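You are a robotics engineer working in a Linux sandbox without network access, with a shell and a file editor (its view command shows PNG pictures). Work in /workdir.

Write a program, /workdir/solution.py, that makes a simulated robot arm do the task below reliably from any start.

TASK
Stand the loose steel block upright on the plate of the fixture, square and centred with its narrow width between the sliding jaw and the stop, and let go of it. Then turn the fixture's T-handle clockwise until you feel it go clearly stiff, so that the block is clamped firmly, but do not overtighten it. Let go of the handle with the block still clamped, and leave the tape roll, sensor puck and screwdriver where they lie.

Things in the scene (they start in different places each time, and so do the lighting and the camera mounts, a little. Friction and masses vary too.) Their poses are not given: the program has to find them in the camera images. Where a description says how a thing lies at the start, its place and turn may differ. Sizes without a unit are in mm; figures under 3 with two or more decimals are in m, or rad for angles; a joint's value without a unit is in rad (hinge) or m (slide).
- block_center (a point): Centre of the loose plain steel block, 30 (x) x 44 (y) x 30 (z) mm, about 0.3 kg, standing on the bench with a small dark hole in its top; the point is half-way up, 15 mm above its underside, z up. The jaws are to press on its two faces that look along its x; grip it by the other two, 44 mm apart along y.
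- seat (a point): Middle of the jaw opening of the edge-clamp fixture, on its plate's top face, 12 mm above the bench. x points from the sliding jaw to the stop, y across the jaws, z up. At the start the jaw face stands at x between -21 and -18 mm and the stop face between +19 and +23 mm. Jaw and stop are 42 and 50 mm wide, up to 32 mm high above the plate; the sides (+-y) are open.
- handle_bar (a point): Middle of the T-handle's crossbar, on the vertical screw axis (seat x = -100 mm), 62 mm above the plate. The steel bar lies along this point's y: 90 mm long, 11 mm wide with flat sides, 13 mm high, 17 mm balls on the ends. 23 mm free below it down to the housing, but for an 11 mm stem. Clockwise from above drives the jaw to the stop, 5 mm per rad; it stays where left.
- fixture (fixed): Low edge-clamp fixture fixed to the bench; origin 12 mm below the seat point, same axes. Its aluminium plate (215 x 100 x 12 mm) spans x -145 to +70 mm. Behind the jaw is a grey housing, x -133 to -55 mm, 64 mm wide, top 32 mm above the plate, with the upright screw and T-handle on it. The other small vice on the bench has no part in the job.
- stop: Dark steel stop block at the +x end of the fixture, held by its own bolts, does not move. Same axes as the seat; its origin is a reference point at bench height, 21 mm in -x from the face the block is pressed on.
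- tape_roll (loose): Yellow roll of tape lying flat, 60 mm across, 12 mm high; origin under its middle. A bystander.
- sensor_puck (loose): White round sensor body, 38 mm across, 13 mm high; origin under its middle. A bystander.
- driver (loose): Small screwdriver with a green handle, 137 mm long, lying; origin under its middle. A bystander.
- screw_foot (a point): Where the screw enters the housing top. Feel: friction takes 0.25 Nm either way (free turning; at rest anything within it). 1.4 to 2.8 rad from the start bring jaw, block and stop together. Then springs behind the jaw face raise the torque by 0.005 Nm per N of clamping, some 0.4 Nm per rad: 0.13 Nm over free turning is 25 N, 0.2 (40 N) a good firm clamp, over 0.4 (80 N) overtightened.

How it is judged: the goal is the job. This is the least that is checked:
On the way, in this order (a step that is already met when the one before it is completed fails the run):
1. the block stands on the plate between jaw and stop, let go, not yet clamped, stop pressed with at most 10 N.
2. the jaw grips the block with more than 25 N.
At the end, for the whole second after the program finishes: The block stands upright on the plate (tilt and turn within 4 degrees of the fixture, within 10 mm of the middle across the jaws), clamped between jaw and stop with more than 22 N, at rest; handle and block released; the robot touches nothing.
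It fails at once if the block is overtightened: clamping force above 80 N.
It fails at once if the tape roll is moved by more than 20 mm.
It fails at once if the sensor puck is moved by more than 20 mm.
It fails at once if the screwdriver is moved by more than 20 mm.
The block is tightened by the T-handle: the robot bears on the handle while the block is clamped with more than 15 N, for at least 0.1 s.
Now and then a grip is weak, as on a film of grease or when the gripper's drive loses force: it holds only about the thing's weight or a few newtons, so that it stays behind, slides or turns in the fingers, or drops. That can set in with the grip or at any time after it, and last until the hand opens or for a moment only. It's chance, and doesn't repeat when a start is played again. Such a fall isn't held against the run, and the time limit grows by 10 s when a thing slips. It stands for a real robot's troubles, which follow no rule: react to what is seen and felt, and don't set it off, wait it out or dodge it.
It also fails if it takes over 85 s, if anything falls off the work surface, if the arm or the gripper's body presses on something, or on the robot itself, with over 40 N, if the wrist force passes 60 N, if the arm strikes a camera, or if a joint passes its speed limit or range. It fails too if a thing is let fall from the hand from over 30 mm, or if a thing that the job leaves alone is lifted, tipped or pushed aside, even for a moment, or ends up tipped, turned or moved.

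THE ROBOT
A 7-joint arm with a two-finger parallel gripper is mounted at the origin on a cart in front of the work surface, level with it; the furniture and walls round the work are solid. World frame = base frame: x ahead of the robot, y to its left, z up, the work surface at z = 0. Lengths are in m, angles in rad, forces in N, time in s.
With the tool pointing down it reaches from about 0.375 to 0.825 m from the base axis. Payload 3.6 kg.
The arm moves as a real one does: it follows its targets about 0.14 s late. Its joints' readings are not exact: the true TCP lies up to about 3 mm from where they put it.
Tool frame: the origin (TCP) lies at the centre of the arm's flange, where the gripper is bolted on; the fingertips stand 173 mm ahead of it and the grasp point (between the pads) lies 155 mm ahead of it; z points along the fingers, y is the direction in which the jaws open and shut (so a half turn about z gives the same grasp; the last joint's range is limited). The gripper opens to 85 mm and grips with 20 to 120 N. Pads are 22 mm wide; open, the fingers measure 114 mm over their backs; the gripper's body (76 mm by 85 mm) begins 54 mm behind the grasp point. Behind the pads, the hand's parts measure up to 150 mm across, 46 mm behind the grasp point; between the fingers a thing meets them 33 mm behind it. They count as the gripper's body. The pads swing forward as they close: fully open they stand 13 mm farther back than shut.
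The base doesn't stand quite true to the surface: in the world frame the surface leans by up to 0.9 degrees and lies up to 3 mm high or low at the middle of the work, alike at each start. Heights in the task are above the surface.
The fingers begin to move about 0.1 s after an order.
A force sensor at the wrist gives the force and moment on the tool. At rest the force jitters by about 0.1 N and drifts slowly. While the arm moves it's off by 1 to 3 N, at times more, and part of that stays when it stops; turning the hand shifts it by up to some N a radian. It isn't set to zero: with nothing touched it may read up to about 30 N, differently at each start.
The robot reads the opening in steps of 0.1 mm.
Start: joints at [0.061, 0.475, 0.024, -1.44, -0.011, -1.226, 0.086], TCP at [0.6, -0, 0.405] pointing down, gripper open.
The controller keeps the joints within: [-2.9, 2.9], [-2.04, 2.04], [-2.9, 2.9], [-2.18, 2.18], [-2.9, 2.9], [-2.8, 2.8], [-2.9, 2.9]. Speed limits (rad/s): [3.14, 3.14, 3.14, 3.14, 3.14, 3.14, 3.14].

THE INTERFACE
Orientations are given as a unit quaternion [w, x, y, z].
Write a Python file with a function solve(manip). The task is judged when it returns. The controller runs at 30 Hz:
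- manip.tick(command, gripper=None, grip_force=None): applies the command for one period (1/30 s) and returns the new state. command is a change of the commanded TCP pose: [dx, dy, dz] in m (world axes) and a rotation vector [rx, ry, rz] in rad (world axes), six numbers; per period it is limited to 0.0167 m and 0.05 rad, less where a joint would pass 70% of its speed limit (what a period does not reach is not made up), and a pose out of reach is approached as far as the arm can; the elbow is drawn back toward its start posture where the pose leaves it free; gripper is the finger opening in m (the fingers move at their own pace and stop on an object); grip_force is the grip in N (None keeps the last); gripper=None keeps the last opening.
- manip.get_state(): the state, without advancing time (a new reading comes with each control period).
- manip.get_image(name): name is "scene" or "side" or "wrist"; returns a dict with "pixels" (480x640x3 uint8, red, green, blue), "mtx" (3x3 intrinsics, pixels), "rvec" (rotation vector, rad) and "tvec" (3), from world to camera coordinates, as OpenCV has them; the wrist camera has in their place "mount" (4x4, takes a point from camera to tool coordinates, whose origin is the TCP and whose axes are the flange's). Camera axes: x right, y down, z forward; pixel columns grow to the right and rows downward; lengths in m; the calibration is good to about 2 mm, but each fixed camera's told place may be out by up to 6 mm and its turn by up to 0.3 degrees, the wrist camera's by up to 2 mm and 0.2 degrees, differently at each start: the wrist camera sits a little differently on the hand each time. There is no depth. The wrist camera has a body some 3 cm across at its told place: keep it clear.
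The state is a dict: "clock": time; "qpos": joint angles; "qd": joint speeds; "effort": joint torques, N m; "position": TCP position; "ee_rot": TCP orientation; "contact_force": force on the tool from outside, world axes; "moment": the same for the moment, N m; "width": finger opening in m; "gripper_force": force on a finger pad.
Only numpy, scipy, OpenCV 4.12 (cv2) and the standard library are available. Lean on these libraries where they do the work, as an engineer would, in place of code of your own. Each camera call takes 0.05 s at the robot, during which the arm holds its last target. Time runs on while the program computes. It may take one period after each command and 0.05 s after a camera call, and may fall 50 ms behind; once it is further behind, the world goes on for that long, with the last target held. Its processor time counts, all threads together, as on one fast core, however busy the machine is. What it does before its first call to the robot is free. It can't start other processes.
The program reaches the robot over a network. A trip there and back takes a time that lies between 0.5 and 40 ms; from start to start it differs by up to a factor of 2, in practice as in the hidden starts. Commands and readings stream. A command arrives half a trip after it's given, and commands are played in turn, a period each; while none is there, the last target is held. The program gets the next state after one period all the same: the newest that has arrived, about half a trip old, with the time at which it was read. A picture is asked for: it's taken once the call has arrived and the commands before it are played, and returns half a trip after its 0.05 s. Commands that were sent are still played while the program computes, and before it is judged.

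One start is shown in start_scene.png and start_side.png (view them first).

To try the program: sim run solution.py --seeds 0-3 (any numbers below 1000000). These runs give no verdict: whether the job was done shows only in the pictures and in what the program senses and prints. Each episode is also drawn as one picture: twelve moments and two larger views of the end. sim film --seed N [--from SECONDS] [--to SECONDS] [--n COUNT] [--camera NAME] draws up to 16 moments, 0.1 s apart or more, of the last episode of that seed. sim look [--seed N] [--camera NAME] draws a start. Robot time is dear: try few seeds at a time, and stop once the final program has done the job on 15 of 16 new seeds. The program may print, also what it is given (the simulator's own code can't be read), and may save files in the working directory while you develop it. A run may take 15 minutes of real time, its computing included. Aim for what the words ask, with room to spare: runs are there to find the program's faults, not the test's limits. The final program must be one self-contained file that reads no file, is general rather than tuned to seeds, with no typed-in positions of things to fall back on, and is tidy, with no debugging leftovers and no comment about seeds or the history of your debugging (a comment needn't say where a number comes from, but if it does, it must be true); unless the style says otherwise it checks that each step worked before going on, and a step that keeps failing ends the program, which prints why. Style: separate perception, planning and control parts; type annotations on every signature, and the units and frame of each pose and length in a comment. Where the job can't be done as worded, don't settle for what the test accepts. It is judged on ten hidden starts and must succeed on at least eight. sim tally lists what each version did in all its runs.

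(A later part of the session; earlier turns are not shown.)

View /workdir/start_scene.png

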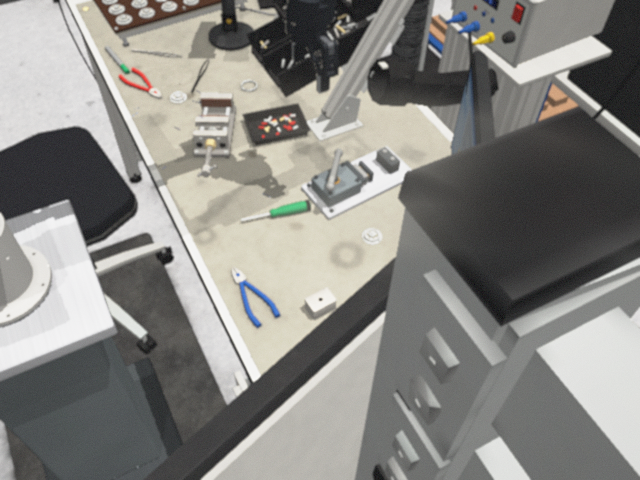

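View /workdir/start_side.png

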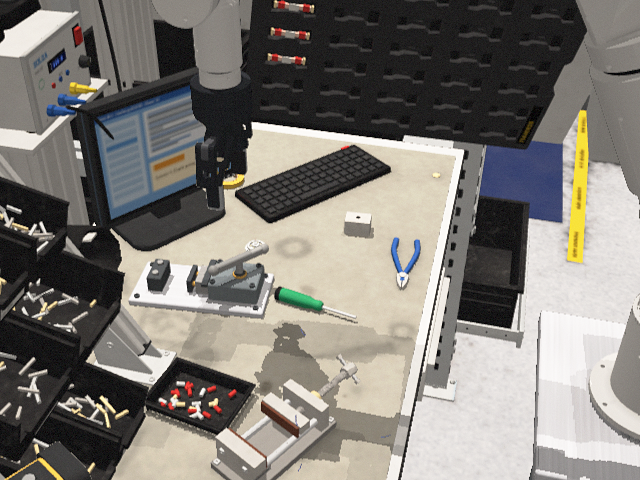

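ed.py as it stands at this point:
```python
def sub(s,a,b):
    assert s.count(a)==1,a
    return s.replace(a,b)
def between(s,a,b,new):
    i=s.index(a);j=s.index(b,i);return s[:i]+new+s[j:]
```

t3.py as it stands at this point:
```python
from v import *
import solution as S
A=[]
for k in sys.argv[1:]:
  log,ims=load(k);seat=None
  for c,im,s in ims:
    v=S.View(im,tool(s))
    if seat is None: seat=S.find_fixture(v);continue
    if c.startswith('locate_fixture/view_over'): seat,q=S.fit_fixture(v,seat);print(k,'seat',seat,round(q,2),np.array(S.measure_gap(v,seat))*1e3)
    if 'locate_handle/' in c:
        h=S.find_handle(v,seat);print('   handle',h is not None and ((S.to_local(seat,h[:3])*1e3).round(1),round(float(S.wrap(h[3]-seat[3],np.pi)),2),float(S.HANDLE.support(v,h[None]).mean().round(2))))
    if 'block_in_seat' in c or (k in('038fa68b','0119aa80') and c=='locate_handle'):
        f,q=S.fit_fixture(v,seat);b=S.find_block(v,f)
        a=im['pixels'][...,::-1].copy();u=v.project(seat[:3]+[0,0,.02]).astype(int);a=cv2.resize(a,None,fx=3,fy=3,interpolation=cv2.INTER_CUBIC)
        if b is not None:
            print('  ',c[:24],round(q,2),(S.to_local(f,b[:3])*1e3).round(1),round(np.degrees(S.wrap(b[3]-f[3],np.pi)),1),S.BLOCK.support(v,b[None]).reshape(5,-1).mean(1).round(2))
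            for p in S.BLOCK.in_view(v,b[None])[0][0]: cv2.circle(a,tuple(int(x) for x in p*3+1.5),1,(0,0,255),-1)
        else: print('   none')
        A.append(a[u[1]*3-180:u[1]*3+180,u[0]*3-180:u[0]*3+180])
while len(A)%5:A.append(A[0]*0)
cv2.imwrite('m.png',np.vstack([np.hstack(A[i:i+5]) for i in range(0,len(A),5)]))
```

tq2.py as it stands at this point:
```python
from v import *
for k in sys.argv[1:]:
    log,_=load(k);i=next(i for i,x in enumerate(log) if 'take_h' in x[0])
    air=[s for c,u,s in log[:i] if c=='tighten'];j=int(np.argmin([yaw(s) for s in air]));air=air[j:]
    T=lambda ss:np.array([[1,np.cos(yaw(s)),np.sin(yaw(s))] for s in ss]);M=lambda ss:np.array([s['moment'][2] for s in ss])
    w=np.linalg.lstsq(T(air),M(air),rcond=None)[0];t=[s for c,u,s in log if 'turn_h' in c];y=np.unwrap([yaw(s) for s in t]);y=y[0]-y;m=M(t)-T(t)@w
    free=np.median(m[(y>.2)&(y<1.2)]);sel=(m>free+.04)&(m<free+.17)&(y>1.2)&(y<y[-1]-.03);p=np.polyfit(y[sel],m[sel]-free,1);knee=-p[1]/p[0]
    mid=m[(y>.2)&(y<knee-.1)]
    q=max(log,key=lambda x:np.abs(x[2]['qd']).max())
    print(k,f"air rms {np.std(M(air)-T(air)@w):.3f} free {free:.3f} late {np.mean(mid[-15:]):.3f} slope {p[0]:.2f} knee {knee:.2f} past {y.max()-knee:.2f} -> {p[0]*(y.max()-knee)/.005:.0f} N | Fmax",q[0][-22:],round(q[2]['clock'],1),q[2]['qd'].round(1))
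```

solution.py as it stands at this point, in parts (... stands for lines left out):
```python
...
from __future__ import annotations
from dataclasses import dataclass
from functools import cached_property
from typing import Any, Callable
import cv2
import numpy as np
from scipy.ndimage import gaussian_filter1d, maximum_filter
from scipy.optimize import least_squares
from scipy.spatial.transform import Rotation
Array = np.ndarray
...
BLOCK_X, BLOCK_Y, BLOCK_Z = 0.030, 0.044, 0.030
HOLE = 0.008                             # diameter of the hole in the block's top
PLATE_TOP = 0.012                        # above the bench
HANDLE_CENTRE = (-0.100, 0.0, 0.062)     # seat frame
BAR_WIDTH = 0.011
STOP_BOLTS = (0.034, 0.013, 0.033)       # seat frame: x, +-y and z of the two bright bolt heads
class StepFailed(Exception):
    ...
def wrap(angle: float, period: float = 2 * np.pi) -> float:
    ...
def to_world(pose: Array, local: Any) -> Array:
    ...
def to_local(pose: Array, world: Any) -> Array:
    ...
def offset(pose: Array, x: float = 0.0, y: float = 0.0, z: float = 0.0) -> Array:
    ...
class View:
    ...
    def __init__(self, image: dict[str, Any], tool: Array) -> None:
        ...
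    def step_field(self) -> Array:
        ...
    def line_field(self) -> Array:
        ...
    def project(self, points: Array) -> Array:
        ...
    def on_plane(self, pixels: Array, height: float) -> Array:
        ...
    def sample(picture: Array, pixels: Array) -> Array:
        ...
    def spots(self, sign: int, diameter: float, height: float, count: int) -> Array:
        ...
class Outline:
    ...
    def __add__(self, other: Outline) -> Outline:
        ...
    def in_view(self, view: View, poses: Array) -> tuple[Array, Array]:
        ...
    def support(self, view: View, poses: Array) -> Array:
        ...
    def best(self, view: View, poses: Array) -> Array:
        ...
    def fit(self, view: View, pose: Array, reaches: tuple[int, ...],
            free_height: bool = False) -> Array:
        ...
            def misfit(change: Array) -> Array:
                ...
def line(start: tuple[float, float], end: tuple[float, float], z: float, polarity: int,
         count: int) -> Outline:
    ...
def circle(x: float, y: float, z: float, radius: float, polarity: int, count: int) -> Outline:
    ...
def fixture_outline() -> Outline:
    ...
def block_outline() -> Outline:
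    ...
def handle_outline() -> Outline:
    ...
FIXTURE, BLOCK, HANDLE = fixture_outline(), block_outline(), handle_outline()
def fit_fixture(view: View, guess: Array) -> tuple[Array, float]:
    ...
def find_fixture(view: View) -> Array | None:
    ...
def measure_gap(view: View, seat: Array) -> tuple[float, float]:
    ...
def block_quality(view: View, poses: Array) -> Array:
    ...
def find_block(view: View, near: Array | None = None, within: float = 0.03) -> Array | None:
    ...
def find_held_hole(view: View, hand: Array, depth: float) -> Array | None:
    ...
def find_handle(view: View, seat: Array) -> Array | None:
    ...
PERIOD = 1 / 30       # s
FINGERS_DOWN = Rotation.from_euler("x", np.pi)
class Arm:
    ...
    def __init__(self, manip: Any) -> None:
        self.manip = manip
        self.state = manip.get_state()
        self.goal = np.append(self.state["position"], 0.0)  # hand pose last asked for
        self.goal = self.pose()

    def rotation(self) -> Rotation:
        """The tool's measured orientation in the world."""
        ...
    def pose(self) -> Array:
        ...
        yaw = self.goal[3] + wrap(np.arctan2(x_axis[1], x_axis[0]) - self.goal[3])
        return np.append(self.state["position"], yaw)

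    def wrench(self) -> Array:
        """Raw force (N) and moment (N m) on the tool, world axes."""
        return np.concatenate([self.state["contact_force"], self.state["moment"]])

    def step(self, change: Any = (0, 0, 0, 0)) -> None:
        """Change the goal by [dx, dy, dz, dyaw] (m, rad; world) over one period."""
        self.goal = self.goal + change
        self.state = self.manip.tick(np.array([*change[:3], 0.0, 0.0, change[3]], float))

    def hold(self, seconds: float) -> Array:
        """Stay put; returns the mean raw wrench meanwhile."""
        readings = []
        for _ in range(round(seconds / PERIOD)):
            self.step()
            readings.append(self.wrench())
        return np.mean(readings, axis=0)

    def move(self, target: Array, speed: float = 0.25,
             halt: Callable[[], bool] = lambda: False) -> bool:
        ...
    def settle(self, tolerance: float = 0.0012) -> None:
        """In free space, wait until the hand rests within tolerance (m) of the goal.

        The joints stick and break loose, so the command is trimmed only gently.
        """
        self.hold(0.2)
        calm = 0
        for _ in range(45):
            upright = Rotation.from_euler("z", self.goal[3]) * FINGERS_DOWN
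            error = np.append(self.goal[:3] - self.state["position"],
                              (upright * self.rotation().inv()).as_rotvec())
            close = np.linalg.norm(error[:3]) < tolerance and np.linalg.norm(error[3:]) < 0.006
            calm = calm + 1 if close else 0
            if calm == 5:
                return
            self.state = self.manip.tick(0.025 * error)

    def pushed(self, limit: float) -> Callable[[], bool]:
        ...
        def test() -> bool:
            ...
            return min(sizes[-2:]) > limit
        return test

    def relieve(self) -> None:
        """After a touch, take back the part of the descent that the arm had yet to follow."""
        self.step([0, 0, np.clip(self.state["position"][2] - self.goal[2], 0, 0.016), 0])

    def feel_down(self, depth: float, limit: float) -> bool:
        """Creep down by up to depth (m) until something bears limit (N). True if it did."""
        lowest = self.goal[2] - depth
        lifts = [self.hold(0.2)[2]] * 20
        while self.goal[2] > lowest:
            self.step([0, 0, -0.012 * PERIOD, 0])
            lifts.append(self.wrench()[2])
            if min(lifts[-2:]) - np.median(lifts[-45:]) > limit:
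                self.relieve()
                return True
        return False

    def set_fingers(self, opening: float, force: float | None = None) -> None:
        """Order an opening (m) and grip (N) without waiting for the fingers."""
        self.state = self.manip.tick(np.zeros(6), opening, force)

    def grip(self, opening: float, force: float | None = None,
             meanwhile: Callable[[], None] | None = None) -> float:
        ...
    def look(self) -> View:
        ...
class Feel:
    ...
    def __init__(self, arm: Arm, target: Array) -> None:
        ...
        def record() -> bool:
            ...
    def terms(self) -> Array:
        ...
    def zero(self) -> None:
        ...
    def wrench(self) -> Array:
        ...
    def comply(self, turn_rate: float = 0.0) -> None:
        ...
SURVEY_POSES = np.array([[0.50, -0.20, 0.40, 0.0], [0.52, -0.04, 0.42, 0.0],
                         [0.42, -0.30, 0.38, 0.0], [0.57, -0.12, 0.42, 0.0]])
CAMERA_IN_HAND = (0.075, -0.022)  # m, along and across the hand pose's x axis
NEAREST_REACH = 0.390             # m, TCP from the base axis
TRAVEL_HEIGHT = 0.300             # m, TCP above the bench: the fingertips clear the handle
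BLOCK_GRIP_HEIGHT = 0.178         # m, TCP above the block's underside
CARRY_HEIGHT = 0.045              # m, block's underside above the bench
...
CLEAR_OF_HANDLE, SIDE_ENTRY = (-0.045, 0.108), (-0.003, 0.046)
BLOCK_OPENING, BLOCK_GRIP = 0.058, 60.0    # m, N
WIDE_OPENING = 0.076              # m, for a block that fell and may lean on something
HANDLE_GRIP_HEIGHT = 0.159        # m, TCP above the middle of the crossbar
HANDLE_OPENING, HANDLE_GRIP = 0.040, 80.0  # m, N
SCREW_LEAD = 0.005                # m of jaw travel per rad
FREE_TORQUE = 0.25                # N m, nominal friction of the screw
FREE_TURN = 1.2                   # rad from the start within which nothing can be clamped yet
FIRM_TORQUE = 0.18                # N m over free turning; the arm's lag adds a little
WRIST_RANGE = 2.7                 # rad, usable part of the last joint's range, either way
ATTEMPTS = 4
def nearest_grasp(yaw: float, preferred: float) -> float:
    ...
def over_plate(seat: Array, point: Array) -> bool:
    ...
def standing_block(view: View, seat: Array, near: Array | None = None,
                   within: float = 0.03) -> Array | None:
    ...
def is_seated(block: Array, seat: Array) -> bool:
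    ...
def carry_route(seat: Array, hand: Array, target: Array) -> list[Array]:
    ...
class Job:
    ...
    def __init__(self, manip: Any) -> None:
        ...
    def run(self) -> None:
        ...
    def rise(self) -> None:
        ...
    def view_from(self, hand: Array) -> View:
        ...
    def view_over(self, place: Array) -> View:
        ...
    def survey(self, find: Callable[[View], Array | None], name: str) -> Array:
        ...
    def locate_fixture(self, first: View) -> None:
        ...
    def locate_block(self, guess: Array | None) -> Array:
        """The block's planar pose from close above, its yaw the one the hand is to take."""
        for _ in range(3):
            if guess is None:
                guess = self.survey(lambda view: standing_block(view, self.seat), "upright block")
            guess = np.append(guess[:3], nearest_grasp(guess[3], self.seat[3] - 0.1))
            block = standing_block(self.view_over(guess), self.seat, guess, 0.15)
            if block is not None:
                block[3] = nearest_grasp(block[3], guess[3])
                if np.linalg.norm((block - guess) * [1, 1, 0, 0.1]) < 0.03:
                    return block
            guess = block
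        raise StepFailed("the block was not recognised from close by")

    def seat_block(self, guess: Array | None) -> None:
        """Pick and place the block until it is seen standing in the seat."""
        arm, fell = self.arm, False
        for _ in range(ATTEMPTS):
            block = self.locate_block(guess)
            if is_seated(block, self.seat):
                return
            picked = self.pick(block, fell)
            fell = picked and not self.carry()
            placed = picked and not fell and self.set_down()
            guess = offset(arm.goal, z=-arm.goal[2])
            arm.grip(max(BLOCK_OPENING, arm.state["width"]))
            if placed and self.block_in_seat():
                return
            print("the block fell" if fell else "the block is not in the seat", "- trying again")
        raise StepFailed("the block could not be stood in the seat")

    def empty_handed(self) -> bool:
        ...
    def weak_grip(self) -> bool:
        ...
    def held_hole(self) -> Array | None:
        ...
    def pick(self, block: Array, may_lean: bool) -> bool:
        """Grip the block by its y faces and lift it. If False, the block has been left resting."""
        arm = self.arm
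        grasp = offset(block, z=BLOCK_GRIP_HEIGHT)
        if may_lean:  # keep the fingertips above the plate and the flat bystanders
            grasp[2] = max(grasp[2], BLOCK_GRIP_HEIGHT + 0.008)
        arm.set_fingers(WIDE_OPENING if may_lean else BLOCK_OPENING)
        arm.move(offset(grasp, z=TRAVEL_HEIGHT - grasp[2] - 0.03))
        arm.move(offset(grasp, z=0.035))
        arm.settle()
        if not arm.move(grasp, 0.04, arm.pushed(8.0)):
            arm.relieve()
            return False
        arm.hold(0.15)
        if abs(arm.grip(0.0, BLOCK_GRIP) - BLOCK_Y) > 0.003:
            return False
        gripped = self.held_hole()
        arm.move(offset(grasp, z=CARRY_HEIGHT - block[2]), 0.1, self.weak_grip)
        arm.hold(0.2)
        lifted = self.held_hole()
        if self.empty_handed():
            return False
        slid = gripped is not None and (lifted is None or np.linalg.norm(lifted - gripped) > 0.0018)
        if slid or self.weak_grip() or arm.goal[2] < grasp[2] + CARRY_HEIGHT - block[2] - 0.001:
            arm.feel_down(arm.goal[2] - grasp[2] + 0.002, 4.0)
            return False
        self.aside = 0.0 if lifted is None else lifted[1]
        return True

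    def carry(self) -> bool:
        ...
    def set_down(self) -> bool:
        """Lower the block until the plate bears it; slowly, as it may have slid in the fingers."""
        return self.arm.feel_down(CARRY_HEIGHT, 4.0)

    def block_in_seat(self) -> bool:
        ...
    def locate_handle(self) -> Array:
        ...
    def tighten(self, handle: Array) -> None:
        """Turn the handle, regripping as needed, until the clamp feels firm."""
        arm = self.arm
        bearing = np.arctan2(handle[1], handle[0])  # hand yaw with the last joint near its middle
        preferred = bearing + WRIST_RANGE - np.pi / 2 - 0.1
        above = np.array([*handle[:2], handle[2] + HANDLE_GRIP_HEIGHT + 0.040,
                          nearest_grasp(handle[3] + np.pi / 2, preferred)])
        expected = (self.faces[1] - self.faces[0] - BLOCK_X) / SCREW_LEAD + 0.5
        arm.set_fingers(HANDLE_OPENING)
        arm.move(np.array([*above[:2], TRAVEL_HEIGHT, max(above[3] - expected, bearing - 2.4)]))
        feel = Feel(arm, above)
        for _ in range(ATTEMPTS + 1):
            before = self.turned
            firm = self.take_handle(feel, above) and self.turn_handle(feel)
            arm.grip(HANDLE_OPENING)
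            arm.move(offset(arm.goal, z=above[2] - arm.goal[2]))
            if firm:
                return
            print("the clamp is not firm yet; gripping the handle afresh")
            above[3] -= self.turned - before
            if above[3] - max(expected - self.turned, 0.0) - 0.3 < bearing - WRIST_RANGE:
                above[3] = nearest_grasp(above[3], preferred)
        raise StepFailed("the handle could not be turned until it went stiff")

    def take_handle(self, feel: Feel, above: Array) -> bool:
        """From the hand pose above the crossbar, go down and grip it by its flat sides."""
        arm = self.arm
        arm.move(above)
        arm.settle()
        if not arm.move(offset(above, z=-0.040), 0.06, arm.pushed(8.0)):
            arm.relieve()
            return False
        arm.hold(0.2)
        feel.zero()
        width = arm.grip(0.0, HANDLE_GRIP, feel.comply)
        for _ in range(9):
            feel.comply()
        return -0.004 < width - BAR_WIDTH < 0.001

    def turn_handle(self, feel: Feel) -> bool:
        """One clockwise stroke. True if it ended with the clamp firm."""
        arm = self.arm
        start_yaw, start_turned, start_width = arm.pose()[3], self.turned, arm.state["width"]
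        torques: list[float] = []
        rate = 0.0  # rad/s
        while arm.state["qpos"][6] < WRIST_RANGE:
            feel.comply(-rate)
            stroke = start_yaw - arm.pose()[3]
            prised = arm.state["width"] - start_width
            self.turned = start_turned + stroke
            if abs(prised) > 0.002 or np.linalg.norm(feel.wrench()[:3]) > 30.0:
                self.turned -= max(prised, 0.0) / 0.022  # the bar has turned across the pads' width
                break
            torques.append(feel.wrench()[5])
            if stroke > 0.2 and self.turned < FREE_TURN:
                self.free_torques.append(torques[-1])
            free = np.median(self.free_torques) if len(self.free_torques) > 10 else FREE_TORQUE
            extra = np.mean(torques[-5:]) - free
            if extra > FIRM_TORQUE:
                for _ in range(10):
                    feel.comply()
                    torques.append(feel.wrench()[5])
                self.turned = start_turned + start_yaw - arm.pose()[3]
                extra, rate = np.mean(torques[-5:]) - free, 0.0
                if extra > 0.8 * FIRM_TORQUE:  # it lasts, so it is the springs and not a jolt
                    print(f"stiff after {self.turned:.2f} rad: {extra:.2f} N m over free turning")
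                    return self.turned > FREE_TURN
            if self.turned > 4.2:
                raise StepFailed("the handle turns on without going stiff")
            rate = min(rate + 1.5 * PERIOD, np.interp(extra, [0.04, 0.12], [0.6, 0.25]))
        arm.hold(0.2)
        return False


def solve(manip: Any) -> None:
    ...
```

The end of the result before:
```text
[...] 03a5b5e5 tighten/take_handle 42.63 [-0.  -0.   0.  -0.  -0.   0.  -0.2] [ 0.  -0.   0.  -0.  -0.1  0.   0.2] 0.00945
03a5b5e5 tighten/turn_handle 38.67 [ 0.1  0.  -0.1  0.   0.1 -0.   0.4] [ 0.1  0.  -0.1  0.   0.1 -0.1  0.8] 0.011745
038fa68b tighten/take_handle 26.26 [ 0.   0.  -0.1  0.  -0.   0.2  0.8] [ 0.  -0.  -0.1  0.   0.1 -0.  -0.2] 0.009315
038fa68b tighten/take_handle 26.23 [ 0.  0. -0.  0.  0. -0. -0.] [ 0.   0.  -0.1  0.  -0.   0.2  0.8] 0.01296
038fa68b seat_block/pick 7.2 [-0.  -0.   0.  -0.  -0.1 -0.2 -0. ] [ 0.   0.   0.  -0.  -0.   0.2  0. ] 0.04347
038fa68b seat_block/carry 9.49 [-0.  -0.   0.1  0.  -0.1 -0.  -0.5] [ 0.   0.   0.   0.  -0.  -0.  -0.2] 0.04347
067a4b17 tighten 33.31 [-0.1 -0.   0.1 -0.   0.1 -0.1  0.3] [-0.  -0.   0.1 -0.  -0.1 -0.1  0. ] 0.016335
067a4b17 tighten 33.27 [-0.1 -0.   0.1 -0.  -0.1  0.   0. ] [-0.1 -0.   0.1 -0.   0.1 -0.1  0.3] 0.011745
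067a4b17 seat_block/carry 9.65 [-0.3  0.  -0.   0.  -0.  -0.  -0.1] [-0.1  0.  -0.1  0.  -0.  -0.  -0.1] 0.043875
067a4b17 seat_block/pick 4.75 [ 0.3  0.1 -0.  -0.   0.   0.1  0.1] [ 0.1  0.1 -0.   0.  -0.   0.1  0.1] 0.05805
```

```bash
cd /workdir; python3 - <<'E'
from ed import *
s=open('part2.py').read()
s=between(s,"    def step(self","    def hold",'''    def step(self, change: Any = (0, 0, 0, 0)) -> None:
        """Change the goal by [dx, dy, dz, dyaw] (m, rad; world) over one period."""
        self.goal = self.goal + change
        self.send(np.array([*change[:3], 0.0, 0.0, change[3]], float))

    def send(self, command: Array) -> None:
        """Play one controller command (m, rad; world) along with the fingers' order."""
        self.state = self.manip.tick(command, self.opening, self.grip_force)

''')
s=sub(s,"self.state = self.manip.tick(0.025 * error)","self.send(0.025 * error)")
s=sub(s,"        self.goal = self.pose()\n","        self.goal = self.pose()\n        self.opening: float | None = None     # m, ordered from the next period on\n        self.grip_force: float | None = None  # N, likewise\n")
s=between(s,"    def set_fingers","    def look",'''    def await_fingers(self, period: Callable[[], None]) -> None:
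        """Spend periods until the fingers have stopped."""
        widths: list[float] = []
        while len(widths) < 9 or (np.ptp(widths[-4:]) > 0.00025 and len(widths) < 60):
            period()
            widths.append(self.state["width"])

    def release(self, opening: float) -> None:
        """Open the fingers to at least this opening (m)."""
        self.opening = max(opening, self.state["width"])
        self.await_fingers(self.step)

    def squeeze(self, width: float, force: float, period: Callable[[], None]) -> float:
        """Close gently with force (N) on a thing of this width (m); returns the opening (m)."""
        self.grip_force = force
        while self.opening > width - 0.004:
            self.opening -= (0.09 if self.opening > width + 0.010 else 0.025) * PERIOD
            period()
        self.opening = 0.0
        self.await_fingers(period)
        return self.state["width"]

''')
s=sub(s,'''    def feel_down(self, depth: float, limit: float) -> bool:''','''    def feel_down(self, depth: float, limit: float, halt: Callable[[], bool]) -> bool:''')
s=sub(s,"while self.goal[2] > lowest:","while self.goal[2] > lowest and not halt():")
s=sub(s,"+ 0.002, 4.0)","+ 0.002, 4.0, self.empty_handed)");s=sub(s,"CARRY_HEIGHT, 4.0)","CARRY_HEIGHT, 4.0, self.empty_handed)")
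s=sub(s,'arm.grip(max(BLOCK_OPENING, arm.state["width"]))','arm.release(BLOCK_OPENING)')
s=sub(s,"arm.set_fingers(WIDE_OPENING if may_lean else BLOCK_OPENING)","arm.opening = WIDE_OPENING if may_lean else BLOCK_OPENING")
s=sub(s,"arm.grip(0.0, BLOCK_GRIP)","arm.squeeze(BLOCK_Y, BLOCK_GRIP, arm.step)")
s=sub(s,"arm.set_fingers(HANDLE_OPENING)","arm.opening = HANDLE_OPENING")
s=sub(s,"arm.grip(HANDLE_OPENING)","arm.release(HANDLE_OPENING)")
s=sub(s,'''        width = arm.grip(0.0, HANDLE_GRIP, feel.comply)
        for _ in range(9):
            feel.comply()
        return -0.004 < width - BAR_WIDTH < 0.001''','''        return -0.004 < arm.squeeze(BAR_WIDTH, HANDLE_GRIP, feel.comply) - BAR_WIDTH < 0.001''')
s=sub(s,"0.8 * FIRM_TORQUE","0.65 * FIRM_TORQUE")
s=sub(s,'''        arm.move(offset(grasp, z=CARRY_HEIGHT - block[2]), 0.1, self.weak_grip)''','''        risen = arm.move(offset(grasp, z=CARRY_HEIGHT - block[2]), 0.1, self.weak_grip)''')
s=sub(s,"if slid or self.weak_grip() or arm.goal[2] < grasp[2] + CARRY_HEIGHT - block[2] - 0.001:","if slid or not risen or self.weak_grip():")
s=sub(s,'''        for _ in range(3):
            if guess is None:''','''        for _ in range(ATTEMPTS):
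            if guess is None:''')
s=sub(s,'''            print("the block fell" if fell else "the block is not in the seat", "- trying again")''','''            trouble = "fell" if fell else "is not in the seat" if picked else "was not held firmly"
            print(f"the block {trouble}; trying again")''')
open('part2.py','w').write(s)
E
cat part1.py part2.py > solution.py; cat solution.py wrap.py > dev.py; sim run dev.py --seeds 6,13,37 | tee last.txt; K=$(awk '/log /{print $2}' last.txt); python3 t3.py $K; python3 tq2.py $K; cat solution.py; awk 'length>100' solution.py
```

```text
seed 6: ran (38.97 s, 0.73 s of it while the program computed)
  peaks (forces smoothed over 0.04 s; joint_speed as a share of its limit): {'wrist_N': 11.6, 'joint_speed': 0.44}
  printed:
    stiff after 2.39 rad: 0.20 N m over free turning
    done: the block is clamped
    log 03a5b5e5
seed 13: ran (42.48 s, 0.92 s of it while the program computed)
  peaks (forces smoothed over 0.04 s; joint_speed as a share of its limit): {'wrist_N': 14.56, 'joint_speed': 0.4}
  printed:
    stiff after 3.18 rad: 0.20 N m over free turning
    done: the block is clamped
    log 01a9658e
seed 37: ran (38.39 s, 0.6 s of it while the program computed)
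  peaks (forces smoothed over 0.04 s; joint_speed as a share of its limit): {'wrist_N': 14.17, 'joint_speed': 0.4}
  printed:
    stiff after 2.64 rad: 0.20 N m over free turning
    done: the block is clamped
    log 048475ee
seed 6 drawn, picture: /workdir/pics/film_18_6.png
seed 13 drawn, picture: /workdir/pics/film_18_13.png
seed 37 drawn, picture: /workdir/pics/film_18_37.png
3 run
03a5b5e5 seat [ 0.6147 -0.0692  0.012   0.0734] 0.86 [-19.  22.]
   seat_block/block_in_seat 0.89 [0.4 0.5 6.4] -0.2 [0.98 0.77 0.74 0.83 0.98]
   handle (array([-99.8,   0.7,  62. ]), -0.78, 0.66)
   block_in_seat/view_over/ 0.75 [6.5 0.5 1.4] 0.1 [1.   0.76 0.88 0.79 0.99]
01a9658e seat [ 0.5235 -0.0234  0.012   0.0211] 0.85 [-21.   23.2]
   seat_block/block_in_seat 0.84 [2.3 0.7 7.7] -0.4 [0.81 0.78 0.75 0.91 0.98]
   handle (array([-99.8,   0.5,  62. ]), -0.25, 0.64)
   block_in_seat/view_over/ 0.84 [7.6 0.6 5.1] 0.2 [0.99 0.85 0.73 0.79 0.99]
048475ee seat [ 0.6061 -0.1334  0.012   0.2194] 0.79 [-20.6  21.2]
   seat_block/block_in_seat 0.8 [0.2 2.  2.4] -0.2 [0.84 0.82 0.82 0.89 0.99]
   handle (array([-99.8,   1.1,  62. ]), -0.39, 0.65)
   block_in_seat/view_over/ 0.74 [ 5.9  1.9 -1.4] 0.1 [1.   0.77 0.89 0.92 0.99]
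03a5b5e5 air rms 0.005 free 0.261 late 0.263 slope 0.43 knee 1.92 past 0.47 -> 40 N | Fmax seat_block/carry 11.0 [ 0.4  0.1 -0.3  0.2  0.2 -0.1  1.4]
01a9658e air rms 0.004 free 0.265 late 0.266 slope 0.43 knee 2.72 past 0.46 -> 40 N | Fmax tighten 26.1 [-0.2 -0.   0.3 -0.1 -0.1  0.  -1.3]
048475ee air rms 0.004 free 0.268 late 0.270 slope 0.45 knee 2.19 past 0.45 -> 41 N | Fmax tighten 21.3 [ 0.2  0.1 -0.2  0.2  0.2 -0.1  1.2]
"""Stand the steel block in the edge-clamp fixture and tighten the T-handle by feel.

Units are m, rad, N, N m and s. The world frame is the robot's base frame. A "planar pose" is the
array [x, y, z, yaw] of an upright frame in the world; a "hand pose" is the planar pose of the TCP
with the fingers pointing down, its yaw being that of the tool's x axis.
"""
from __future__ import annotations

from dataclasses import dataclass
from functools import cached_property
from typing import Any, Callable

import cv2
import numpy as np
from scipy.ndimage import gaussian_filter1d, maximum_filter
from scipy.optimize import least_squares
from scipy.spatial.transform import Rotation

Array = np.ndarray

# Sizes of the things, m.
BLOCK_X, BLOCK_Y, BLOCK_Z = 0.030, 0.044, 0.030
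HOLE = 0.008                             # diameter of the hole in the block's top
PLATE_TOP = 0.012                        # above the bench
HANDLE_CENTRE = (-0.100, 0.0, 0.062)     # seat frame
BAR_WIDTH = 0.011
STOP_BOLTS = (0.034, 0.013, 0.033)       # seat frame: x, +-y and z of the two bright bolt heads


class StepFailed(Exception):
    """A step did not work; the message says why."""


def wrap(angle: float, period: float = 2 * np.pi) -> float:
    """The angle (rad) brought within half a period of zero."""
    return (angle + period / 2) % period - period / 2


def to_world(pose: Array, local: Any) -> Array:
    """Points (m) given in the frame of a planar pose, in the world frame."""
    return Rotation.from_euler("z", pose[3]).apply(local) + pose[:3]


def to_local(pose: Array, world: Any) -> Array:
    """Points (m) given in the world frame, in the frame of a planar pose."""
    return Rotation.from_euler("z", -pose[3]).apply(world - pose[:3])


def offset(pose: Array, x: float = 0.0, y: float = 0.0, z: float = 0.0) -> Array:
    """The planar pose shifted along its own axes (m)."""
    return np.append(to_world(pose, [x, y, z]), pose[3])


# ------------------------------------------------------------------------------------ perception

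class View:
    """A wrist picture with its camera pose. Log brightness keeps edge contrast alike in shadow."""

    def __init__(self, image: dict[str, Any], tool: Array) -> None:
        """tool: 4x4, takes tool coordinates to world coordinates (m)."""
        self.camera = tool @ image["mount"]  # 4x4, camera to world, m
        self.intrinsics = np.asarray(image["mtx"])
        self.colour = cv2.GaussianBlur(np.log(image["pixels"].astype(np.float32) + 12), (0, 0), 0.6)
        self.grey = cv2.transform(self.colour, np.full((1, 3), 1 / 3))

    @cached_property
    def step_field(self) -> Array:
        """Per pixel, the direction in which it gets brighter; of length near 1 on a clear edge."""
        soft = cv2.GaussianBlur(self.grey, (0, 0), 1.0)
        du, dv = (cv2.Sobel(soft, -1, *axis, scale=1 / 8) for axis in ((1, 0), (0, 1)))
        return np.dstack([du, dv]) / np.sqrt(du * du + dv * dv + 0.02 ** 2)[..., None]

    @cached_property
    def line_field(self) -> Array:
        """Per pixel, cosine and sine of twice the normal's angle, for steps and thin lines alike."""
        du, dv = (cv2.Sobel(self.colour, -1, *axis, scale=1 / 8) for axis in ((1, 0), (0, 1)))
        uu, vv, uv = (cv2.GaussianBlur(cv2.transform(product, np.full((1, 3), 1 / 3)), (0, 0), 0.9)
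                      for product in (du * du, dv * dv, du * dv))
        return np.dstack([uu - vv, 2 * uv]) / (uu + vv + 0.01 ** 2)[..., None]

    def project(self, points: Array) -> Array:
        """Pixels (..., 2) of world points (..., 3; m)."""
        rays = (points - self.camera[:3, 3]) @ self.camera[:3, :3] @ self.intrinsics.T
        return rays[..., :2] / rays[..., 2:]

    def on_plane(self, pixels: Array, height: float) -> Array:
        """World points (n, 3; m) at which the pixels (n, 2) meet the level plane z = height."""
        to_ray = self.camera[:3, :3] @ np.linalg.inv(self.intrinsics)
        rays = np.column_stack([pixels, np.ones(len(pixels))]) @ to_ray.T
        return self.camera[:3, 3] + rays * (height - self.camera[2, 3]) / rays[:, 2:]

    @staticmethod
    def sample(picture: Array, pixels: Array) -> Array:
        """Interpolated values of a picture at pixels (m, n, 2)."""
        return cv2.remap(picture, pixels.astype(np.float32), None, cv2.INTER_LINEAR,
                         borderMode=cv2.BORDER_REPLICATE)

    def spots(self, sign: int, diameter: float, height: float, count: int) -> Array:
        """World points (m) of the clearest round spots (sign +1 bright, -1 dark) at a height."""
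        radius = 0.5 * diameter * self.intrinsics[0, 0] / (self.camera[2, 3] - height)  # pixels
        picture = sign * cv2.GaussianBlur(self.grey, (0, 0), 0.3 * radius)
        size = int(2 * radius) + 1
        ring = np.zeros((2 * size + 1, 2 * size + 1), np.uint8)
        cv2.circle(ring, (size, size), int(round(1.7 * radius)), 1)
        around = cv2.filter2D(picture, -1, ring / ring.sum())
        contrast = picture - (around + cv2.dilate(picture, ring)) / 2
        rows, cols = np.nonzero((contrast == maximum_filter(contrast, size)) & (contrast > 0.08))
        best = np.argsort(-contrast[rows, cols])[:count]
        return self.on_plane(np.column_stack([cols[best], rows[best]]), height)


@dataclass
class Outline:
    """Points on a thing's edges, in its own frame."""
    points: Array    # (n, 3), m
    normals: Array   # (n, 3), level unit vectors pointing out of the shape
    polarity: Array  # (n,), +1 brighter outside, -1 darker outside, 0 either

    def __add__(self, other: Outline) -> Outline:
        return Outline(np.vstack([self.points, other.points]),
                       np.vstack([self.normals, other.normals]),
                       np.concatenate([self.polarity, other.polarity]))

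    def in_view(self, view: View, poses: Array) -> tuple[Array, Array]:
        """Pixels and unit picture normals, each (m, n, 2), for planar poses (m, 4)."""
        turn = Rotation.from_rotvec(poses[:, 3:] * [0, 0, 1]).as_matrix().transpose(0, 2, 1)
        points = self.points @ turn + poses[:, None, :3]
        pixels = view.project(points)
        along = view.project(points + 1e-4 * np.cross([0, 0, 1], self.normals) @ turn) - pixels
        along /= np.linalg.norm(along, axis=2, keepdims=True)
        return pixels, along[..., ::-1] * [-1, 1]

    def support(self, view: View, poses: Array) -> Array:
        """How well the picture shows each edge point, (m, n) up to 1, for planar poses (m, 4)."""
        pixels, normals = self.in_view(view, poses)
        u, v = normals[..., 0], normals[..., 1]
        steps, lines = view.sample(view.step_field, pixels), view.sample(view.line_field, pixels)
        brighter = steps[..., 0] * u + steps[..., 1] * v
        aligned = lines[..., 0] * (u * u - v * v) + lines[..., 1] * 2 * u * v
        return np.where(self.polarity == 0, aligned, self.polarity * brighter * np.abs(brighter))

    def best(self, view: View, poses: Array) -> Array:
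        """The best supported one of the planar poses (m, 4)."""
        return poses[np.argmax(self.support(view, poses).mean(axis=1))]

    def fit(self, view: View, pose: Array, reaches: tuple[int, ...],
            free_height: bool = False) -> Array:
        """The planar pose drawn onto the edges found within each reach (pixels) in turn."""
        axes = np.diag([1e-3, 1e-3, 1e-3, 2e-2])[[True, True, free_height, True]]
        for reach in reaches:
            pixels, normals = (a[0] for a in self.in_view(view, pose[None]))
            steps = np.arange(-reach - 0.5, reach + 0.6, 0.25)
            profile = view.sample(view.colour, pixels[:, None] + steps[:, None] * normals[:, None])
            rise = np.exp(profile[:, 4:]) - np.exp(profile[:, :-4])
            rise /= np.exp(profile).mean(axis=1, keepdims=True)
            strength = np.linalg.norm(rise, axis=2) * (self.polarity[:, None] * rise.sum(axis=2) >= 0)
            strength = gaussian_filter1d(strength, 3.0)  # joins the two flanks of a thin line
            steps = steps[2:-2]
            peak = np.argmax(strength * np.exp(-0.2 * (steps / reach) ** 2), axis=1)
            weight = np.minimum(strength[np.arange(len(peak)), peak] / 0.10, 1.0)
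            weight *= (peak > 0) & (peak < len(steps) - 1)
            found = pixels + steps[peak, None] * normals

            def misfit(change: Array) -> Array:
                moved = to_world(pose + change @ axes, self.points)
                return weight * ((view.project(moved) - found) * normals).sum(axis=1)

            pose = pose + least_squares(misfit, np.zeros(len(axes)), loss="cauchy",
                                        f_scale=0.25 * reach, max_nfev=12).x @ axes
        return pose


def line(start: tuple[float, float], end: tuple[float, float], z: float, polarity: int,
         count: int) -> Outline:
    """A level edge (m), with the outside on its right."""
    points = np.linspace([*start, z], [*end, z], count)
    normal = np.cross(points[-1] - points[0], [0, 0, 1])
    return Outline(points, np.tile(normal / np.linalg.norm(normal), (count, 1)),
                   np.full(count, polarity))


def circle(x: float, y: float, z: float, radius: float, polarity: int, count: int) -> Outline:
    """A level circle (m)."""
    angles = np.linspace(0, 2 * np.pi, count, endpoint=False)
    normals = np.column_stack([np.cos(angles), np.sin(angles), np.zeros(count)])
    return Outline([x, y, z] + radius * normals, normals, np.full(count, polarity))


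def fixture_outline() -> Outline:
    """Plate, housing and screw heads, in the seat frame (m)."""
    shape = line((0.069, -0.046), (0.069, 0.046), 0.0, 0, 24)
    shape += line((-0.140, -0.049), (0.066, -0.049), 0.0, 0, 36)
    shape += line((0.066, 0.049), (-0.140, 0.049), 0.0, 0, 36)
    shape += line((-0.055, 0.029), (-0.055, -0.029), 0.032, 1, 12)
    shape += line((-0.045, -0.029), (-0.045, 0.029), 0.032, 1, 12)
    shape += circle(-0.100, 0.0, 0.035, 0.0115, 0, 24)
    for side in (-1, 1):
        shape += circle(0.058, side * 0.040, 0.003, 0.0043, 1, 12)
        shape += circle(-0.132, side * 0.040, 0.003, 0.0043, 1, 8)
        shape += circle(-0.062, side * 0.025, 0.035, 0.0043, 1, 12)
    return shape


def block_outline() -> Outline:
    """The four sides of the top face, then the hole, 12 points each; origin under the block (m)."""
    x, y, inset = BLOCK_X / 2, BLOCK_Y / 2, 0.002
    return (line((x, inset - y), (x, y - inset), BLOCK_Z, 0, 12)
            + line((x - inset, y), (inset - x, y), BLOCK_Z, 0, 12)
            + line((-x, y - inset), (-x, inset - y), BLOCK_Z, 0, 12)
            + line((inset - x, -y), (x - inset, -y), BLOCK_Z, 0, 12)
            + circle(0.0, 0.0, BLOCK_Z, HOLE / 2, 1, 12))


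def handle_outline() -> Outline:
    """The crossbar's sides and end balls, in the handle_bar frame (m)."""
    return (line((0.006, -0.035), (0.006, 0.035), 0.0, 0, 20)
            + line((-0.006, 0.035), (-0.006, -0.035), 0.0, 0, 20)
            + circle(0.0, 0.045, 0.0, 0.0085, 0, 16) + circle(0.0, -0.045, 0.0, 0.0085, 0, 16))


FIXTURE, BLOCK, HANDLE = fixture_outline(), block_outline(), handle_outline()


def fit_fixture(view: View, guess: Array) -> tuple[Array, float]:
    """The seat's planar pose near a guess, and how well the picture bears it out (up to 1)."""
    seat = FIXTURE.fit(view, guess, (6, 4, 3, 3))
    return seat, float(FIXTURE.support(view, seat[None]).mean())


def find_fixture(view: View) -> Array | None:
    """The seat's planar pose, sought from pairs of bright spots that could be the stop's bolts."""
    bolt_x, bolt_y, bolt_z = STOP_BOLTS
    spots = view.spots(1, 0.009, PLATE_TOP + bolt_z, 50)
    guesses = []
    for left in spots:
        for right in spots[np.abs(np.linalg.norm(spots - left, axis=1) - 2 * bolt_y) < 0.003]:
            across = left - right
            middle = np.append((left + right) / 2, np.arctan2(-across[0], across[1]))
            guesses += [offset(middle + [0, 0, 0, turn], x=shift - bolt_x, z=-bolt_z)
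                        for turn in np.linspace(-0.08, 0.08, 9) for shift in (-0.002, 0, 0.002)]
    if not guesses:
        return None
    seat, quality = fit_fixture(view, FIXTURE.best(view, np.array(guesses)))
    return seat if quality > 0.4 else None


def measure_gap(view: View, seat: Array) -> tuple[float, float]:
    """Seat x (m) of the jaw face and of the stop face, seen from straight above the empty seat."""
    xs = np.arange(-0.026, 0.029, 0.0002)
    grid = np.array([[x, y, 0.0] for y in np.linspace(-0.014, 0.014, 15) for x in xs])
    strip = view.sample(view.grey, view.project(to_world(seat, grid)).reshape(15, -1, 2))
    slope = np.gradient(np.median(strip, axis=0))
< truncated lines 290-508 >
...    # m, TCP above the bench: the fingertips clear the handle
BLOCK_GRIP_HEIGHT = 0.178         # m, TCP above the block's underside
CARRY_HEIGHT = 0.045              # m, block's underside above the bench
# Seat x and |y| (m) of the way round the handle and in through the open side. It keeps close to
# the fixture, so that the wrist camera stays out of the furniture behind it.
CLEAR_OF_HANDLE, SIDE_ENTRY = (-0.045, 0.108), (-0.003, 0.046)
BLOCK_OPENING, BLOCK_GRIP = 0.058, 60.0    # m, N
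WIDE_OPENING = 0.076              # m, for a block that fell and may lean on something
HANDLE_GRIP_HEIGHT = 0.159        # m, TCP above the middle of the crossbar
HANDLE_OPENING, HANDLE_GRIP = 0.040, 80.0  # m, N
SCREW_LEAD = 0.005                # m of jaw travel per rad
FREE_TORQUE = 0.25                # N m, nominal friction of the screw
FREE_TURN = 1.2                   # rad from the start within which nothing can be clamped yet
FIRM_TORQUE = 0.18                # N m over free turning; the arm's lag adds a little
WRIST_RANGE = 2.7                 # rad, usable part of the last joint's range, either way
ATTEMPTS = 4


def nearest_grasp(yaw: float, preferred: float) -> float:
    """Of the equivalent yaws half a turn apart, the one nearest to preferred (rad)."""
    return preferred + wrap(yaw - preferred, np.pi)


def over_plate(seat: Array, point: Array) -> bool:
    """Whether a world point (m) lies over the fixture's plate."""
    x, y, _ = to_local(seat, point[:3])
    return -0.145 < x < 0.070 and abs(y) < 0.050


def standing_block(view: View, seat: Array, near: Array | None = None,
                   within: float = 0.03) -> Array | None:
    """The block's planar pose, set on the plate, or on the bench unless clearly higher."""
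    block = find_block(view, near, within)
    if block is None:
        return None
    floor = PLATE_TOP if over_plate(seat, block) else 0.0
    if floor > 0.0 or block[2] < 0.009:
        top = view.project(block[:3] + [0, 0, BLOCK_Z])
        block[:3] = view.on_plane(top[None], floor + BLOCK_Z)[0] - [0, 0, BLOCK_Z]
    return block


def is_seated(block: Array, seat: Array) -> bool:
    """Whether the block stands square and centred between jaw and stop."""
    x, y, z = to_local(seat, block[:3])
    return (abs(x) < 0.011 and abs(y) < 0.005 and abs(z) < 0.001
            and abs(wrap(block[3] - seat[3], np.pi)) < np.radians(3.5))


def carry_route(seat: Array, hand: Array, target: Array) -> list[Array]:
    """Hand poses, all at the hand's height, that lead round the handle to seat x, y = target (m)."""
    x, y, z = to_local(seat, hand[:3])
    side = np.copysign(1.0, y)
    route = []
    if x < CLEAR_OF_HANDLE[0]:
        lane = side * CLEAR_OF_HANDLE[1]
        if abs(y) < abs(lane):
            route.append(np.append(to_world(seat, [x, lane, z]), hand[3]))
        route.append(offset(seat, CLEAR_OF_HANDLE[0], lane, z))
    if route or abs(y) > SIDE_ENTRY[1]:
        route.append(offset(seat, SIDE_ENTRY[0], side * SIDE_ENTRY[1], z))
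    return [*route, offset(seat, *target, z)]


class Job:
    """The steps of the task, each checked before the next begins."""

    def __init__(self, manip: Any) -> None:
        self.arm = Arm(manip)
        self.seat = np.zeros(4)      # planar pose
        self.faces = (0.0, 0.0)      # seat x of the jaw face and the stop face, m
        self.aside = 0.0             # m, y at which the camera sees the block in the hand
        self.turned = 0.0            # rad that the handle has gone clockwise
        self.free_torques: list[float] = []  # N m, felt before the jaw can reach the block

    def run(self) -> None:
        """Do the whole job; raises StepFailed if it cannot."""
        first = self.arm.look()
        self.locate_fixture(first)
        self.seat_block(standing_block(first, self.seat))
        self.tighten(self.locate_handle())
        if not self.block_in_seat():
            raise StepFailed("the block is not seen standing in the seat after clamping")

    def rise(self) -> None:
        """Go straight up to the travel height if below it."""
        self.arm.move(offset(self.arm.goal, z=max(0.0, TRAVEL_HEIGHT - self.arm.goal[2])))

    def view_from(self, hand: Array) -> View:
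        """A picture from a hand pose at or above the travel height."""
        self.rise()
        self.arm.move(hand)
        self.arm.settle(0.002)
        return self.arm.look()

    def view_over(self, place: Array) -> View:
        """A picture from straight above a planar pose, the hand turned like it."""
        hand = offset(place, -CAMERA_IN_HAND[0], -CAMERA_IN_HAND[1])
        hand[:2] *= max(1.0, NEAREST_REACH / np.linalg.norm(hand[:2]))
        hand[2] = TRAVEL_HEIGHT
        return self.view_from(hand)

    def survey(self, find: Callable[[View], Array | None], name: str) -> Array:
        """Look over the bench until find returns a planar pose."""
        for hand in SURVEY_POSES:
            found = find(self.view_from(hand))
            if found is not None:
                return found
        raise StepFailed(f"the {name} was not found")

    def locate_fixture(self, first: View) -> None:
        """Find the seat, then measure it and its jaw opening from close above."""
        guess = find_fixture(first)
        for _ in range(2):
            if guess is None:
                guess = self.survey(find_fixture, "fixture")
            view = self.view_over(guess)
            self.seat, quality = fit_fixture(view, guess)
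            if quality > 0.4:
                jaw, stop = measure_gap(view, self.seat)
                self.faces = (np.clip(jaw, -0.021, -0.018), np.clip(stop, 0.019, 0.023))
                return
            guess = None
        raise StepFailed("the fixture was not recognised from close by")

    def locate_block(self, guess: Array | None) -> Array:
        """The block's planar pose from close above, its yaw the one the hand is to take."""
        for _ in range(ATTEMPTS):
            if guess is None:
                guess = self.survey(lambda view: standing_block(view, self.seat), "upright block")
            guess = np.append(guess[:3], nearest_grasp(guess[3], self.seat[3] - 0.1))
            block = standing_block(self.view_over(guess), self.seat, guess, 0.15)
            if block is not None:
                block[3] = nearest_grasp(block[3], guess[3])
                if np.linalg.norm((block - guess) * [1, 1, 0, 0.1]) < 0.03:
                    return block
            guess = block
        raise StepFailed("the block was not recognised from close by")

    def seat_block(self, guess: Array | None) -> None:
        """Pick and place the block until it is seen standing in the seat."""
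        arm, fell = self.arm, False
        for _ in range(ATTEMPTS):
            block = self.locate_block(guess)
            if is_seated(block, self.seat):
                return
            picked = self.pick(block, fell)
            fell = picked and not self.carry()
            placed = picked and not fell and self.set_down()
            guess = offset(arm.goal, z=-arm.goal[2])
            arm.release(BLOCK_OPENING)
            if placed and self.block_in_seat():
                return
            trouble = "fell" if fell else "is not in the seat" if picked else "was not held firmly"
            print(f"the block {trouble}; trying again")
        raise StepFailed("the block could not be stood in the seat")

    def empty_handed(self) -> bool:
        """Whether the fingers have closed too far for the block to be between them."""
        return self.arm.state["width"] < BLOCK_Y - 0.006

    def weak_grip(self) -> bool:
        """Whether the pads press on the block far less than ordered."""
        return self.arm.state["gripper_force"] < BLOCK_GRIP / 2

    def held_hole(self) -> Array | None:
        """Where the hole of the held block appears, in the hand pose's frame (m)."""
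        view = self.arm.look()
        return find_held_hole(view, self.arm.pose(), BLOCK_GRIP_HEIGHT - BLOCK_Z)

    def pick(self, block: Array, may_lean: bool) -> bool:
        """Grip the block by its y faces and lift it. If False, the block has been left resting."""
        arm = self.arm
        grasp = offset(block, z=BLOCK_GRIP_HEIGHT)
        if may_lean:  # keep the fingertips above the plate and the flat bystanders
            grasp[2] = max(grasp[2], BLOCK_GRIP_HEIGHT + 0.008)
        arm.opening = WIDE_OPENING if may_lean else BLOCK_OPENING
        arm.move(offset(grasp, z=TRAVEL_HEIGHT - grasp[2] - 0.03))
        arm.move(offset(grasp, z=0.035))
        arm.settle()
        if not arm.move(grasp, 0.04, arm.pushed(8.0)):
            arm.relieve()
            return False
        arm.hold(0.15)
        if abs(arm.squeeze(BLOCK_Y, BLOCK_GRIP, arm.step) - BLOCK_Y) > 0.003:
            return False
        gripped = self.held_hole()
        risen = arm.move(offset(grasp, z=CARRY_HEIGHT - block[2]), 0.1, self.weak_grip)
        arm.hold(0.2)
        lifted = self.held_hole()
        if self.empty_handed():
            return False
        slid = gripped is not None and (lifted is None or np.linalg.norm(lifted - gripped) > 0.0018)
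        if slid or not risen or self.weak_grip():
            arm.feel_down(arm.goal[2] - grasp[2] + 0.002, 4.0, self.empty_handed)
            return False
        self.aside = 0.0 if lifted is None else lifted[1]
        return True

    def carry(self) -> bool:
        """Bring the block over the middle of the jaw opening. False if it fell on the way."""
        arm = self.arm
        for hand in carry_route(self.seat, arm.goal, np.array([np.mean(self.faces), -self.aside])):
            if not arm.move(hand, 0.18, self.empty_handed):
                return False
        arm.settle()
        return not self.empty_handed()

    def set_down(self) -> bool:
        """Lower the block until the plate bears it; slowly, as it may have slid in the fingers."""
        return self.arm.feel_down(CARRY_HEIGHT, 4.0, self.empty_handed)

    def block_in_seat(self) -> bool:
        """Look whether the block stands in the seat."""
        view = self.view_over(self.seat)
        seat, quality = fit_fixture(view, self.seat)
        block = standing_block(view, seat, seat)
        return quality > 0.4 and block is not None and is_seated(block, seat)

    def locate_handle(self) -> Array:
        """The handle_bar's planar pose."""
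        handle = None
        for x, y in ((-0.08, 0.0), (-0.10, 0.05), (-0.08, -0.05)):
            if handle is None:
                handle = find_handle(self.view_over(offset(self.seat, x, y)), self.seat)
        if handle is None:
            raise StepFailed("the handle was not found")
        return np.append(to_world(self.seat, HANDLE_CENTRE), handle[3])

    def tighten(self, handle: Array) -> None:
        """Turn the handle, regripping as needed, until the clamp feels firm."""
        arm = self.arm
        bearing = np.arctan2(handle[1], handle[0])  # hand yaw with the last joint near its middle
        preferred = bearing + WRIST_RANGE - np.pi / 2 - 0.1
        above = np.array([*handle[:2], handle[2] + HANDLE_GRIP_HEIGHT + 0.040,
                          nearest_grasp(handle[3] + np.pi / 2, preferred)])
        expected = (self.faces[1] - self.faces[0] - BLOCK_X) / SCREW_LEAD + 0.5
        arm.opening = HANDLE_OPENING
        arm.move(np.array([*above[:2], TRAVEL_HEIGHT, max(above[3] - expected, bearing - 2.4)]))
        feel = Feel(arm, above)
        for _ in range(ATTEMPTS + 1):
            before = self.turned
            firm = self.take_handle(feel, above) and self.turn_handle(feel)
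            arm.release(HANDLE_OPENING)
            arm.move(offset(arm.goal, z=above[2] - arm.goal[2]))
            if firm:
                return
            print("the clamp is not firm yet; gripping the handle afresh")
            above[3] -= self.turned - before
            if above[3] - max(expected - self.turned, 0.0) - 0.3 < bearing - WRIST_RANGE:
                above[3] = nearest_grasp(above[3], preferred)
        raise StepFailed("the handle could not be turned until it went stiff")

    def take_handle(self, feel: Feel, above: Array) -> bool:
        """From the hand pose above the crossbar, go down and grip it by its flat sides."""
        arm = self.arm
        arm.move(above)
        arm.settle()
        if not arm.move(offset(above, z=-0.040), 0.06, arm.pushed(8.0)):
            arm.relieve()
            return False
        arm.hold(0.2)
        feel.zero()
        return -0.004 < arm.squeeze(BAR_WIDTH, HANDLE_GRIP, feel.comply) - BAR_WIDTH < 0.001

    def turn_handle(self, feel: Feel) -> bool:
        """One clockwise stroke. True if it ended with the clamp firm."""
        arm = self.arm
        start_yaw, start_turned, start_width = arm.pose()[3], self.turned, arm.state["width"]
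        torques: list[float] = []
        rate = 0.0  # rad/s
        while arm.state["qpos"][6] < WRIST_RANGE:
            feel.comply(-rate)
            stroke = start_yaw - arm.pose()[3]
            prised = arm.state["width"] - start_width
            self.turned = start_turned + stroke
            if abs(prised) > 0.002 or np.linalg.norm(feel.wrench()[:3]) > 30.0:
                self.turned -= max(prised, 0.0) / 0.022  # the bar has turned across the pads' width
                break
            torques.append(feel.wrench()[5])
            if stroke > 0.2 and self.turned < FREE_TURN:
                self.free_torques.append(torques[-1])
            free = np.median(self.free_torques) if len(self.free_torques) > 10 else FREE_TORQUE
            extra = np.mean(torques[-5:]) - free
            if extra > FIRM_TORQUE:
                for _ in range(10):
                    feel.comply()
                    torques.append(feel.wrench()[5])
                self.turned = start_turned + start_yaw - arm.pose()[3]
                extra, rate = np.mean(torques[-5:]) - free, 0.0
                if extra > 0.65 * FIRM_TORQUE:  # it lasts, so it is the springs and not a jolt
                    print(f"stiff after {self.turned:.2f} rad: {extra:.2f} N m over free turning")
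                    return self.turned > FREE_TURN
            if self.turned > 4.2:
                raise StepFailed("the handle turns on without going stiff")
            rate = min(rate + 1.5 * PERIOD, np.interp(extra, [0.04, 0.12], [0.6, 0.25]))
        arm.hold(0.2)
        return False


def solve(manip: Any) -> None:
    """Entry point: clamp the block, or say why not."""
    try:
        Job(manip).run()
        print("done: the block is clamped")
    except StepFailed as failure:
        print(f"stopped: {failure}")
        """Per pixel, cosine and sine of twice the normal's angle, for steps and thin lines alike."""
            strength = np.linalg.norm(rise, axis=2) * (self.polarity[:, None] * rise.sum(axis=2) >= 0)
    """Hand poses, all at the hand's height, that lead round the handle to seat x, y = target (m)."""
```

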